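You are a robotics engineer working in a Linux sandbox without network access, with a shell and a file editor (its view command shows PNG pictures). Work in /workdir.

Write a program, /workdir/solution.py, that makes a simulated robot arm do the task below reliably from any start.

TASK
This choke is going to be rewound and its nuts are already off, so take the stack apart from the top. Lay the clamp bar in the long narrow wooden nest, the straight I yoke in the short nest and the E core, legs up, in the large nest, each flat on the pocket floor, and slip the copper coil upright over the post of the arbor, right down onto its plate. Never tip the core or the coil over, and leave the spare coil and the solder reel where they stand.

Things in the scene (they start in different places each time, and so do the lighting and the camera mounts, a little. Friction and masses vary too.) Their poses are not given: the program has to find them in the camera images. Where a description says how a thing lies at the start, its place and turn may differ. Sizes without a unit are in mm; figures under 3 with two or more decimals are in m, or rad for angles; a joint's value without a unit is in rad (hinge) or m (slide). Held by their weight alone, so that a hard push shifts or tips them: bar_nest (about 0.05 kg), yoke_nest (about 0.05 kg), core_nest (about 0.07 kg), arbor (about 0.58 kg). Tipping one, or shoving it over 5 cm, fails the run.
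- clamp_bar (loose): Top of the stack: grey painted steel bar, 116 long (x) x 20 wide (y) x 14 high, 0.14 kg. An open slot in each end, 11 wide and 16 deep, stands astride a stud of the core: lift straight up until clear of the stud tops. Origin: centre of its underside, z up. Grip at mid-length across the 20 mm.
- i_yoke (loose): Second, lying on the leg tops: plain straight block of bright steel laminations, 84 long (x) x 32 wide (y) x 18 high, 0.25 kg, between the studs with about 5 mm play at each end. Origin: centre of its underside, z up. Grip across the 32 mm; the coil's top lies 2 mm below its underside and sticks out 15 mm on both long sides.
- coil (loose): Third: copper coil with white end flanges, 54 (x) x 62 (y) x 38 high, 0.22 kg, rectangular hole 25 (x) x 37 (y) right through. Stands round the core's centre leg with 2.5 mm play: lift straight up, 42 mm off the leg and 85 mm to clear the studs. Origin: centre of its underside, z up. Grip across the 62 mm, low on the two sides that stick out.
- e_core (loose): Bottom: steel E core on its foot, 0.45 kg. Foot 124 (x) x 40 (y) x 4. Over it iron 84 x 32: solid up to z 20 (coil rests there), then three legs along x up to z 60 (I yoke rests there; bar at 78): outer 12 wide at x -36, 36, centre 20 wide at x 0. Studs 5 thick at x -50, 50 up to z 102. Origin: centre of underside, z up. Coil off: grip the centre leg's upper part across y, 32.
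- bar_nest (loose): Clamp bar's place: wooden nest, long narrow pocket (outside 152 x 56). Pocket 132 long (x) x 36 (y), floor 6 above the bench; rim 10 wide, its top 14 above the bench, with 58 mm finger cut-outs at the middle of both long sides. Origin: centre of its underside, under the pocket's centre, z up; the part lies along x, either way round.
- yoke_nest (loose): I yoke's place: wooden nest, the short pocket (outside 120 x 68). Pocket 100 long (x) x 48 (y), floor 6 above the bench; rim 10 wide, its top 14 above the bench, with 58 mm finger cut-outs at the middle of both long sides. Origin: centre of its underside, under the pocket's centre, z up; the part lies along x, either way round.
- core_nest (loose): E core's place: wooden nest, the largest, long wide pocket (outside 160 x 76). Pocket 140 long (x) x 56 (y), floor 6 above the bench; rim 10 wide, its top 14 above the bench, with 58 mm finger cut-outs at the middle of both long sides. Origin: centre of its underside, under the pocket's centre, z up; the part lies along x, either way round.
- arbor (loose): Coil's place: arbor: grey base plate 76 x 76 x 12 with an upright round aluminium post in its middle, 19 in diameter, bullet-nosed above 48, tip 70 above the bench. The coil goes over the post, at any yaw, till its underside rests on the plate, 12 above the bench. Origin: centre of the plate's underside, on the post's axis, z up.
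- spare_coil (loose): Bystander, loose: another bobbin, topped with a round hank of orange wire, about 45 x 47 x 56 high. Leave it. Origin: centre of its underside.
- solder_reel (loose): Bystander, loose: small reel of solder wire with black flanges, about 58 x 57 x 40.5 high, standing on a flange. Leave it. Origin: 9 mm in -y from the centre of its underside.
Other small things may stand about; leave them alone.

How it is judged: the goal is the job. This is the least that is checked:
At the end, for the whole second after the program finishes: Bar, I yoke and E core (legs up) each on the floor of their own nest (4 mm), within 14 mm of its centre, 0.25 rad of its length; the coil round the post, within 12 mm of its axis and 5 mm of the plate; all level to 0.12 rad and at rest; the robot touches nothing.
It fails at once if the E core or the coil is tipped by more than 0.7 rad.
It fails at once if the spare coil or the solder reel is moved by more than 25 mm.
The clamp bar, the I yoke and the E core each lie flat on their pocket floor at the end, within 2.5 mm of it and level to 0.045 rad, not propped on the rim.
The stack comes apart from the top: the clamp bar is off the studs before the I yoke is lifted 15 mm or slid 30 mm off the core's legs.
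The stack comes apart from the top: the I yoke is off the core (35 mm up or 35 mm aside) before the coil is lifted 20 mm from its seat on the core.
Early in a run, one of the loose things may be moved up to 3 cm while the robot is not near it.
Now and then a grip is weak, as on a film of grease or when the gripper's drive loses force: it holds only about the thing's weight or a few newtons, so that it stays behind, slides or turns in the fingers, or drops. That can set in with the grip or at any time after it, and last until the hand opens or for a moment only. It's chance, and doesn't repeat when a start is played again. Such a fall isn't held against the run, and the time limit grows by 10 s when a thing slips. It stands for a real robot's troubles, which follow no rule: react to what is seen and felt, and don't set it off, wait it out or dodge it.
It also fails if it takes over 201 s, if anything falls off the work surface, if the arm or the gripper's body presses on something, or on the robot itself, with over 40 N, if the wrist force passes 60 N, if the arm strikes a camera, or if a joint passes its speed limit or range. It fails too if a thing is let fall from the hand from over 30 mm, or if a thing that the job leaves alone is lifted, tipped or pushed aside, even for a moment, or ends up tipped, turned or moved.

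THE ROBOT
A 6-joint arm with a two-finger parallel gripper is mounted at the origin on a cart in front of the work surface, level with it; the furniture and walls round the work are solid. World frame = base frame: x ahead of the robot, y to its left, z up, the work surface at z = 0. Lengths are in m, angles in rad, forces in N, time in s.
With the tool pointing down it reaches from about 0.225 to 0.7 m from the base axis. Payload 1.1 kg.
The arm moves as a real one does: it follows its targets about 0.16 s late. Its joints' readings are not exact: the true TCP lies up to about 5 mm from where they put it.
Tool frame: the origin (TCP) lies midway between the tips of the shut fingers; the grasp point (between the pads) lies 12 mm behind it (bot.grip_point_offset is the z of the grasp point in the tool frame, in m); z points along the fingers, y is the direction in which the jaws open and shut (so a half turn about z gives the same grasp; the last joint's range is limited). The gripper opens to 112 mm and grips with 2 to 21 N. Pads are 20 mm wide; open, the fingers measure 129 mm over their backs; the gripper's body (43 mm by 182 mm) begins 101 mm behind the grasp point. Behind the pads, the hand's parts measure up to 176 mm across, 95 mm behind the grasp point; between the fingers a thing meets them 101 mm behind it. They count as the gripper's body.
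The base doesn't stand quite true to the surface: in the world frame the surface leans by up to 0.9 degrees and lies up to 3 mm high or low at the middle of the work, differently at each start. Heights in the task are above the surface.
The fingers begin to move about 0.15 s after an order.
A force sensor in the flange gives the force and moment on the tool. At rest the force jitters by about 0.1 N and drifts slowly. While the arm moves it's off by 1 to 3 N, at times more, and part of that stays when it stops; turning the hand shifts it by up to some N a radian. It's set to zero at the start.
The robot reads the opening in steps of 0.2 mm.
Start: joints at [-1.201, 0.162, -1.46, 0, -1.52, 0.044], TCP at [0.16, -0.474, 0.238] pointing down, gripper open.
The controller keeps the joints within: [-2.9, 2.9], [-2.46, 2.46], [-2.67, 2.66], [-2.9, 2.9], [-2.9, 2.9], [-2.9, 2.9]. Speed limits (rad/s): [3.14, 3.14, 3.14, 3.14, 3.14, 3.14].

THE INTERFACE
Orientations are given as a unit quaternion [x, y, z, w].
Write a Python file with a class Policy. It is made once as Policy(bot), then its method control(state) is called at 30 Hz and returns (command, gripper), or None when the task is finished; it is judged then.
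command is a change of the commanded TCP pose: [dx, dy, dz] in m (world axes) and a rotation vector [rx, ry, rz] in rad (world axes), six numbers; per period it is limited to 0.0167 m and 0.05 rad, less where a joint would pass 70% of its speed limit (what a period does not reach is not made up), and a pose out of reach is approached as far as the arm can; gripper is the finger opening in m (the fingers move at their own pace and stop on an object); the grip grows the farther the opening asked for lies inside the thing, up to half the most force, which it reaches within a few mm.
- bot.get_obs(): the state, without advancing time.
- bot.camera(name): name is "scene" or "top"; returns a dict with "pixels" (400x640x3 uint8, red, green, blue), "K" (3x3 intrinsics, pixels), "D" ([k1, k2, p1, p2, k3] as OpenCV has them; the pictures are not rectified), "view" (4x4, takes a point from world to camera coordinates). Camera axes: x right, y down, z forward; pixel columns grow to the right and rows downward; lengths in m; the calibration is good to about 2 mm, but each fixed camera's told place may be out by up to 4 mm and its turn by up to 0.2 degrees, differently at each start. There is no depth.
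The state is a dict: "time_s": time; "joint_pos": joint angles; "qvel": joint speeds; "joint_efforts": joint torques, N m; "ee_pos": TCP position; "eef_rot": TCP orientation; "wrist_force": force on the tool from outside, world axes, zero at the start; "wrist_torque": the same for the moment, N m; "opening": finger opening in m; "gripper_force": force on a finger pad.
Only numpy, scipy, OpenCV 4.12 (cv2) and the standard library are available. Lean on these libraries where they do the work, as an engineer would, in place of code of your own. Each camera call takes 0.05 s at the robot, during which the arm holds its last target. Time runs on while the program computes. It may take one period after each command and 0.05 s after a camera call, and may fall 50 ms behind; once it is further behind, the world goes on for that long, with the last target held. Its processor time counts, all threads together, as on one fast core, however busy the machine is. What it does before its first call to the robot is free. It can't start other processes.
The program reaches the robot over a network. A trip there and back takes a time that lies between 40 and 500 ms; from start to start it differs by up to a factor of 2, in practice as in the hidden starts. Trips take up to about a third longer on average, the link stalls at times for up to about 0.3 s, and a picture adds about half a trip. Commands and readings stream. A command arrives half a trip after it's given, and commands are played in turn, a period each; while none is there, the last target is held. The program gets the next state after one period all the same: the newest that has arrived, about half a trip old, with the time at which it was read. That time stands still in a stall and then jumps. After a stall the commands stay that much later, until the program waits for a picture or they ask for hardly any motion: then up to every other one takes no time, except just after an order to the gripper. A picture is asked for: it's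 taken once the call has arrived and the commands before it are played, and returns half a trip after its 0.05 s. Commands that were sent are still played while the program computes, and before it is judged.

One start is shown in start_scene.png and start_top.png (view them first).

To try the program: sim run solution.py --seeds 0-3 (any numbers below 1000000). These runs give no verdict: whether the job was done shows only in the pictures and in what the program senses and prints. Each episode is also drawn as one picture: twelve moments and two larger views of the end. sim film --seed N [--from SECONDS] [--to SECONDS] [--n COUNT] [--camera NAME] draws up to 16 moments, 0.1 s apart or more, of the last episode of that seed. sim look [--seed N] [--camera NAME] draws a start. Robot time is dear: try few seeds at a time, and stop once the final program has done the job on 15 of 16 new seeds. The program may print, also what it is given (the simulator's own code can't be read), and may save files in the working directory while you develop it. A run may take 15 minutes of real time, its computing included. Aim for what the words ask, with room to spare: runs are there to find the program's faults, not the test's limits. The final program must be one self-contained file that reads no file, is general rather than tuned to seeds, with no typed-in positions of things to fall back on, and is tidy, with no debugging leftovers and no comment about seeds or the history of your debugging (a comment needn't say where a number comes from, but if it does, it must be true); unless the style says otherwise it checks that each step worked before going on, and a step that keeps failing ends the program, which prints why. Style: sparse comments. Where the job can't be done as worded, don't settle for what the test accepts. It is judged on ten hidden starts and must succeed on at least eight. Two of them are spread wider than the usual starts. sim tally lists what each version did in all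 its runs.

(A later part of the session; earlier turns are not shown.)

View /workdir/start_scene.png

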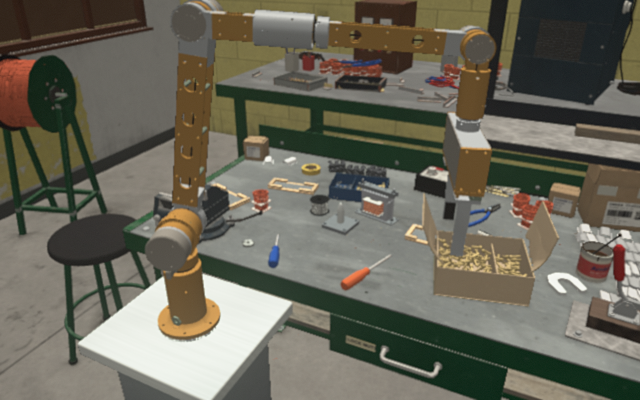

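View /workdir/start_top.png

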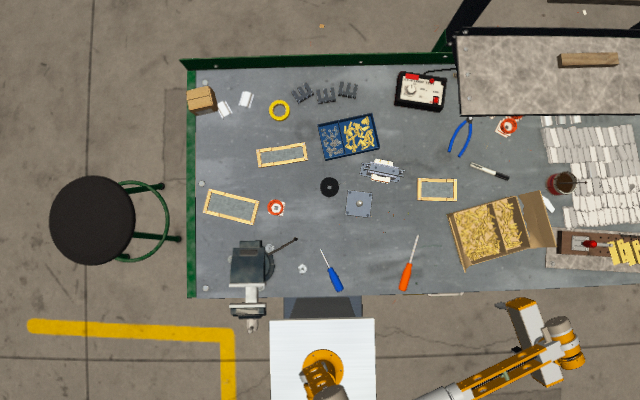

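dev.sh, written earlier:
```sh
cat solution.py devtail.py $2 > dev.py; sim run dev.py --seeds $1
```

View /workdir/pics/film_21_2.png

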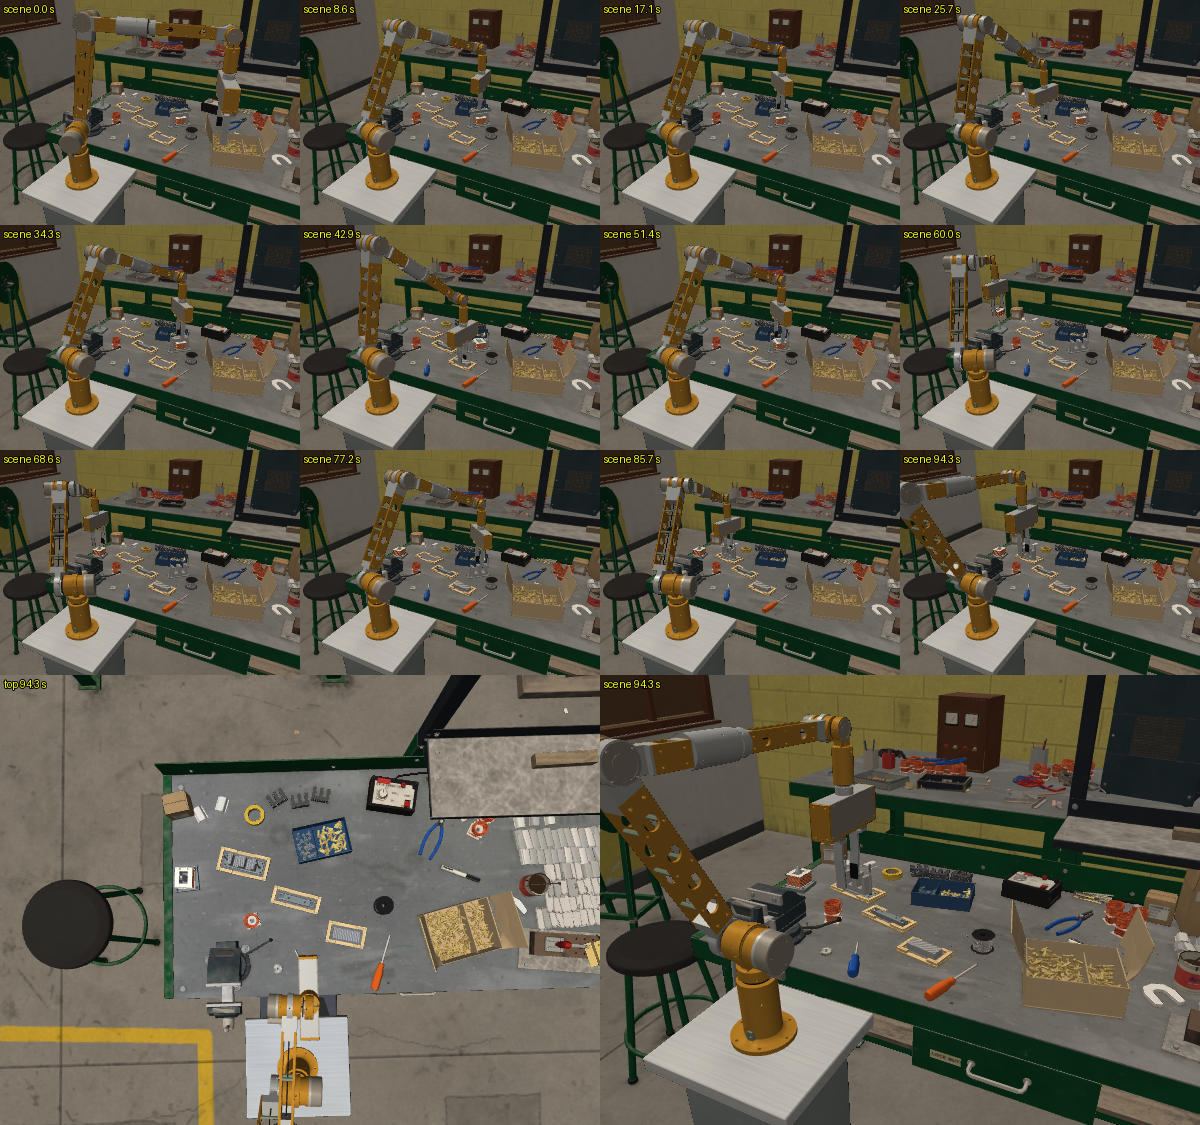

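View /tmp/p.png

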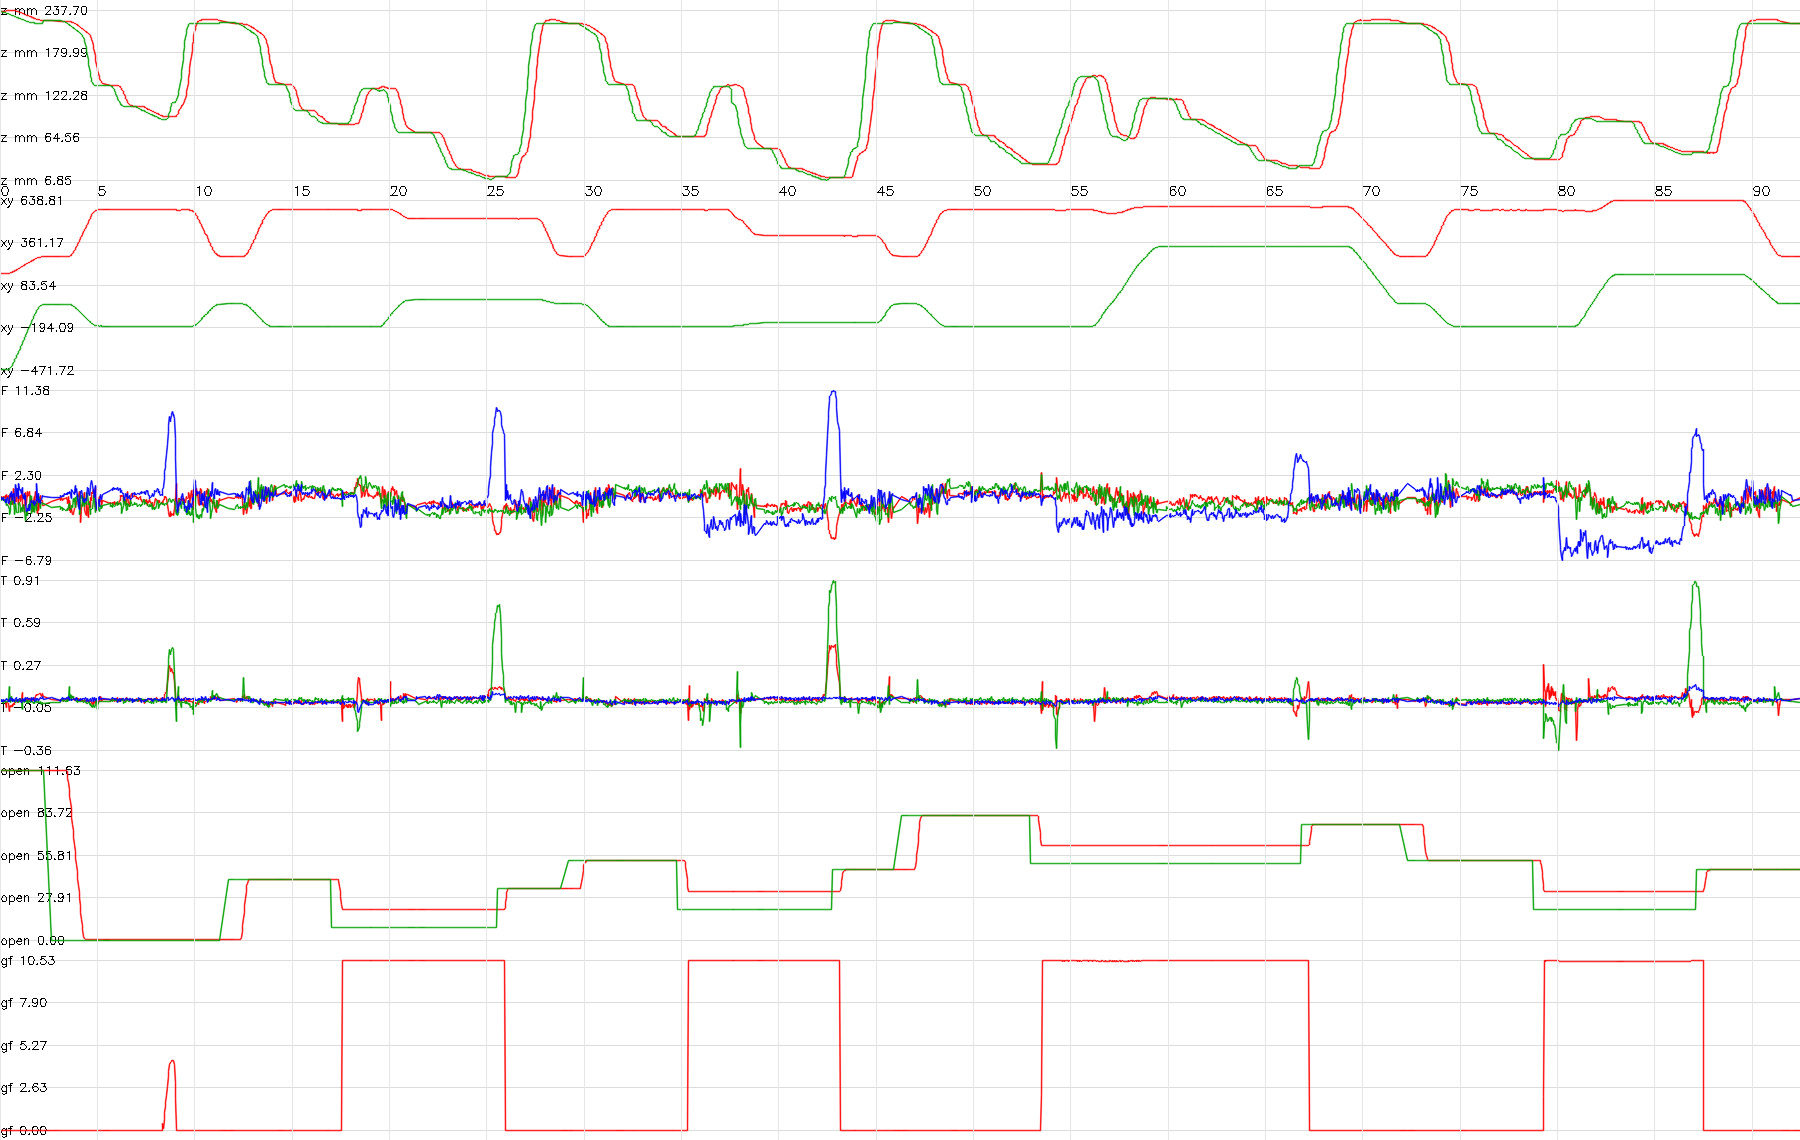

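```bash
cd /workdir; time sh dev.sh 0,1,3,8,13,15
```

```text
seed 0: ran (116.57 s, 2.69 s of it while the program computed)
  peaks (forces smoothed over 0.04 s; joint_speed as a share of its limit): {'wrist_N': 10.33, 'joint_speed': 0.4}
  printed:
          hand [ 0.599 -0.363  0.135 -1.568] [3.8 2.7]
          bench [ 0.594 -0.366] 3.9 pred 0.0
          moved yoke nest 16.2 [ 0.474 -0.15   0.003  1.247]
          hand [ 0.599 -0.362  0.139 -2.12 ] [-0.6  0.3]
          hand [ 0.604  0.29   0.044 -1.422] [-0.2 -0.7]
          bench [0.601 0.289] 9.0 pred 2.1
          moved bar 653.6 [ 0.604  0.29   0.015 -1.43 ]
      36.0 s  bar is in place, 1.9 mm off centre
    id 0.0099
          hand [ 0.599 -0.365  0.139 -2.122] [-0.2  0.2]
      44.8 s  yoke: it slipped out of the fingers
          moved yoke 4.7 [ 0.594 -0.364  0.064  1.017]
          hand [ 0.595 -0.363  0.139 -2.123] [-0.3 -0.1]
          hand [ 0.474 -0.15   0.05  -1.895] [-1.   0.6]
          bench [ 0.471 -0.153] 4.9 pred 5.3
          moved yoke 245.3 [ 0.474 -0.15   0.011 -1.899]
      68.8 s  yoke is in place, 0.2 mm off centre
          hand [ 0.598 -0.362  0.139 -2.129] [0.1 0.4]
          hand [ 0.426  0.066  0.12  -1.87 ] [-0.  -0.2]
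          bench [0.425 0.064] 6.5 pred 6.5
          moved coil 461.2 [ 0.427  0.066  0.018 -1.887]
          moved core 2.9 [ 0.595 -0.361  0.004  1.004]
      93.9 s  coil is in place, 0.8 mm off centre
          hand [ 0.596 -0.36   0.139 -2.135] [-0.1  0.1]
          hand [ 0.573  0.054  0.087 -1.884] [-0.3  0.2]
          bench [0.57  0.052] 6.8 pred 6.8
          moved core 415.9 [ 0.573  0.055  0.013 -1.886]
     114.7 s  core is in place, 0.8 mm off centre
     114.7 s  done
seed 1: ran (120.26 s, 2.5 s of it while the program computed)
  peaks (forces smoothed over 0.04 s; joint_speed as a share of its limit): {'wrist_N': 11.52, 'joint_speed': 0.4}
  printed:
          hand [ 0.586 -0.345  0.136 -1.571] [-1.5  7.4]
          bench [ 0.587 -0.352] 3.4 pred 0.0
          moved bar nest 20.6 [0.442 0.003 0.002 1.514]
          hand [ 0.585 -0.344  0.139 -1.753] [-1.1 -0. ]
          hand [ 0.441  0.003  0.044 -1.627] [-2.1  0.4]
          bench [ 0.445 -0.004] 3.7 pred 2.4
          moved bar 373.9 [ 0.442  0.002  0.01  -1.626]
      33.5 s  bar is in place, 1.4 mm off centre
    id 0.0183
          hand [ 0.584 -0.343  0.139 -1.744] [-0.5 -0.1]
      42.2 s  yoke: it slipped out of the fingers
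          moved yoke 4.2 [ 0.581 -0.342  0.063  1.397]
          hand [ 0.58  -0.342  0.139 -1.744] [-0.3  0.1]
          hand [ 0.666  0.179  0.048 -1.54 ] [-0.5 -0.8]
          bench [0.67  0.174] 8.7 pred 3.5
          moved yoke 528.0 [ 0.666  0.179  0.014 -1.541]
      70.1 s  yoke is in place, 1.1 mm off centre
          hand [ 0.586 -0.343  0.139 -1.764] [-0.3 -0. ]
          hand [ 0.521 -0.147  0.118 -1.767] [0.6 1.3]
          bench [ 0.524 -0.152] 3.4 pred 4.1
          moved coil 207.0 [ 0.522 -0.147  0.016 -1.765]
      95.5 s  coil is in place, 1.7 mm off centre
          hand [ 0.584 -0.344  0.138 -1.753] [-0.2  0. ]
          hand [ 0.475  0.243  0.088 -1.278] [ 1.1 -1.2]
          bench [0.479 0.238] 3.4 pred 6.3
          moved core 596.0 [ 0.476  0.243  0.011 -1.288]
     118.4 s  core is in place, 1.6 mm off centre
     118.4 s  done
seed 3: ran (120.35 s, 2.59 s of it while the program computed)
  peaks (forces smoothed over 0.04 s; joint_speed as a share of its limit): {'wrist_N': 11.53, 'joint_speed': 0.41}
  printed:
          hand [ 0.529 -0.249  0.135 -1.567] [ 1.3 -1.3]
          bench [ 0.528 -0.249] 0.5 pred 0.0
          moved bar nest 19.9 [ 0.455 -0.064  0.     1.355]
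          hand [ 0.529 -0.25   0.136 -2.502] [ 0.6 -0.6]
          hand [ 0.455 -0.064  0.042 -1.785] [-1.8 -0.1]
          bench [ 0.455 -0.062] -0.4 pred 0.4
          moved bar 204.2 [ 0.453 -0.062  0.006 -1.797]
      29.8 s  bar is in place, 3.2 mm off centre
    id 0.0127
          hand [ 0.528 -0.247  0.136 -2.501] [ 0.5 -0.3]
          hand [ 0.393 -0.289  0.045 -1.543] [-1. -0.]
          bench [ 0.392 -0.288] 7.0 pred 0.3
          moved yoke 140.5 [ 0.393 -0.286  0.011 -1.541]
      47.4 s  yoke is in place, 3.7 mm off centre
          hand [ 0.529 -0.249  0.137 -2.502] [ 0.3 -0.1]
          hand [ 0.563  0.298  0.107 -1.723] [-0.9  2.6]
          moved coil 552.2 [ 0.564  0.301  0.005 -1.715]
          moved core 3.0 [ 0.527 -0.248  0.002  0.629]
          hand [ 0.564  0.3    0.128 -1.718] [ 1.1 -1.1]
          hand [ 0.561  0.3    0.11  -1.716] [ 1. -1.]
          bench [0.563 0.3  ] -6.7 pred -6.6
      98.0 s  coil is in place, 1.7 mm off centre
          hand [ 0.526 -0.247  0.137 -2.511] [ 0.4 -0.7]
          hand [ 0.603  0.147  0.076 -1.513] [ 0.2 -0.5]
          moved core 404.1 [ 6.020e-01  1.500e-01  1.000e-03 -1.509e+00]
     118.5 s  core is in place, 3.1 mm off centre
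     118.5 s  done
seed 8: ran (106.43 s, 2.09 s of it while the program computed)
  peaks (forces smoothed over 0.04 s; joint_speed as a share of its limit): {'wrist_N': 12.96, 'joint_speed': 0.4}
  printed:
          hand [ 0.553 -0.289  0.135 -1.571] [-0.2 -0.5]
          bench [ 0.553 -0.288] 3.7 pred 0.0
          moved bar nest 17.4 [0.698 0.11  0.003 1.493]
          hand [ 0.554 -0.289  0.139 -0.891] [ 0.6 -1.9]
          hand [ 0.698  0.111  0.045 -1.649] [-1.9  2.3]
          bench [0.699 0.109] 2.5 pred 2.8
          moved bar 419.4 [ 0.697  0.106  0.009 -1.653]
      31.2 s  bar is in place, 4.7 mm off centre
    id 0.0180
          hand [ 0.554 -0.289  0.139 -0.904] [ 0.6 -0.5]
          hand [ 0.365 -0.298  0.094 -1.719] [-0.9  1. ]
          moved yoke 191.5 [ 0.362 -0.305  0.01  -1.69 ]
          hand [ 0.363 -0.305  0.139 -1.691] [-0.7  0.3]
          hand [ 0.365 -0.297  0.099 -1.72 ] [0.2 0.2]
          bench [ 0.366 -0.297] 4.3 pred 3.6
          moved yoke 3.1 [ 0.364 -0.302  0.01  -1.755]
      63.7 s  yoke is in place, 4.8 mm off centre
          hand [ 0.552 -0.288  0.139 -0.896] [ 0.3 -0.8]
          hand [ 0.51   0.339  0.115 -1.42 ] [ 1.9 -3.5]
          bench [0.512 0.339] 3.1 pred 2.3
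          moved coil 622.5 [ 0.51   0.333  0.015 -1.428]
      88.3 s  coil is in place, 3.8 mm off centre
          hand [ 0.553 -0.289  0.139 -0.896] [ 0.6 -0.5]
          hand [ 0.433 -0.114  0.085 -1.378] [-0.5  0.4]
          bench [ 0.434 -0.113] 3.4 pred 3.8
          moved core 208.4 [ 0.433 -0.117  0.01  -1.379]
     104.7 s  core is in place, 2.8 mm off centre
     104.7 s  done
seed 13: ran (98.03 s, 1.98 s of it while the program computed)
  peaks (forces smoothed over 0.04 s; joint_speed as a share of its limit): {'wrist_N': 9.35, 'joint_speed': 0.4}
  printed:
          hand [ 0.569 -0.273  0.135 -1.57 ] [5.5 2.4]
          bench [ 0.563 -0.276] 2.6 pred 0.0
          moved core nest 24.9 [0.515 0.177 0.002 1.418]
          hand [ 0.571 -0.273  0.138 -0.419] [ 0.7 -0.9]
          hand [ 0.674  0.123  0.044 -1.891] [-0.2  1.8]
          bench [0.669 0.119] 3.3 pred 2.0
          moved bar 407.1 [ 0.675  0.12   0.009 -1.898]
      32.1 s  bar is in place, 2.5 mm off centre
    id 0.0033
          hand [ 0.571 -0.274  0.138 -0.437] [0.6 0.1]
          hand [ 0.527 -0.032  0.093 -1.36 ] [-0.5  0.7]
          bench [ 0.521 -0.037] 3.5 pred 2.8
          moved yoke 242.7 [ 0.529 -0.035  0.009 -1.354]
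      50.7 s  yoke is in place, 3.0 mm off centre
          hand [ 0.567 -0.272  0.138 -0.4  ] [ 0.2 -0.8]
          hand [ 0.56  -0.377  0.116 -0.139] [0.4 1. ]
          bench [ 0.554 -0.379] 2.6 pred 2.6
          moved coil 103.3 [ 0.562 -0.376  0.015 -0.144]
      75.4 s  coil is in place, 2.6 mm off centre
          hand [ 0.567 -0.272  0.137 -0.409] [ 0.  -0.4]
          hand [ 0.514  0.176  0.084 -1.723] [ 0.1 -0.6]
          bench [0.51  0.173] 4.8 pred 3.6
          moved core 448.9 [ 0.515  0.173  0.01  -1.725]
      96.2 s  core is in place, 3.1 mm off centre
      96.2 s  done
seed 15: ran (90.47 s, 1.88 s of it while the program computed)
  peaks (forces smoothed over 0.04 s; joint_speed as a share of its limit): {'wrist_N': 9.79, 'joint_speed': 0.39}
  printed:
          hand [ 0.537 -0.313  0.135 -1.568] [2.  3.2]
          bench [ 0.534 -0.317] -2.0 pred 0.0
          moved yoke nest 26.3 [ 0.568 -0.137 -0.002  1.799]
          hand [ 0.536 -0.314  0.133 -2.136] [-0.2  0. ]
          hand [ 0.536  0.307  0.086 -1.669] [-1.7  0.5]
          bench [0.537 0.304] 5.4 pred -1.1
          moved bar 620.8 [ 0.535  0.306  0.011 -1.666]
          moved yoke 4.1 [ 0.533 -0.312  0.058  1.009]
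          moved coil 4.1 [ 0.533 -0.312  0.018  1.009]
          moved core 4.1 [ 0.533 -0.312 -0.002  1.009]
      31.3 s  bar is in place, 1.0 mm off centre
    id 0.0106
          hand [ 0.533 -0.312  0.133 -2.128] [-0.3 -0.5]
          hand [ 0.567 -0.136  0.043 -1.341] [-0.8 -0. ]
          bench [ 0.567 -0.139] 0.3 pred 0.2
          moved yoke 180.8 [ 0.567 -0.136  0.006 -1.35 ]
      48.5 s  yoke is in place, 0.6 mm off centre
          hand [ 0.533 -0.311  0.134 -2.134] [0.2 0.4]
          hand [ 0.449 -0.136  0.113 -2.136] [-1.2 -0.3]
          bench [ 0.448 -0.139] -0.5 pred 0.2
          moved coil 194.8 [ 0.448 -0.136  0.012 -2.137]
          moved core 4.4 [ 0.529 -0.31  -0.002  1.006]
      70.4 s  coil is in place, 0.9 mm off centre
          hand [ 0.529 -0.309  0.134 -2.135] [0.6 0.3]
          hand [ 0.572  0.094  0.084 -1.865] [-0.3 -0.2]
          bench [0.573 0.091] 2.8 pred 2.7
          moved core 405.8 [ 0.573  0.094  0.009 -1.864]
      88.7 s  core is in place, 0.4 mm off centre
      88.7 s  done
seed 0 drawn, picture: /workdir/pics/film_27_0.png
seed 1 drawn, picture: /workdir/pics/film_27_1.png
seed 3 drawn, picture: /workdir/pics/film_27_3.png
seed 8 drawn, picture: /workdir/pics/film_27_8.png
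seed 13 drawn, picture: /workdir/pics/film_27_13.png
seed 15 drawn, picture: /workdir/pics/film_27_15.png
6 run

real	2m56.600s
user	0m0.032s
sys	0m0.011s
```

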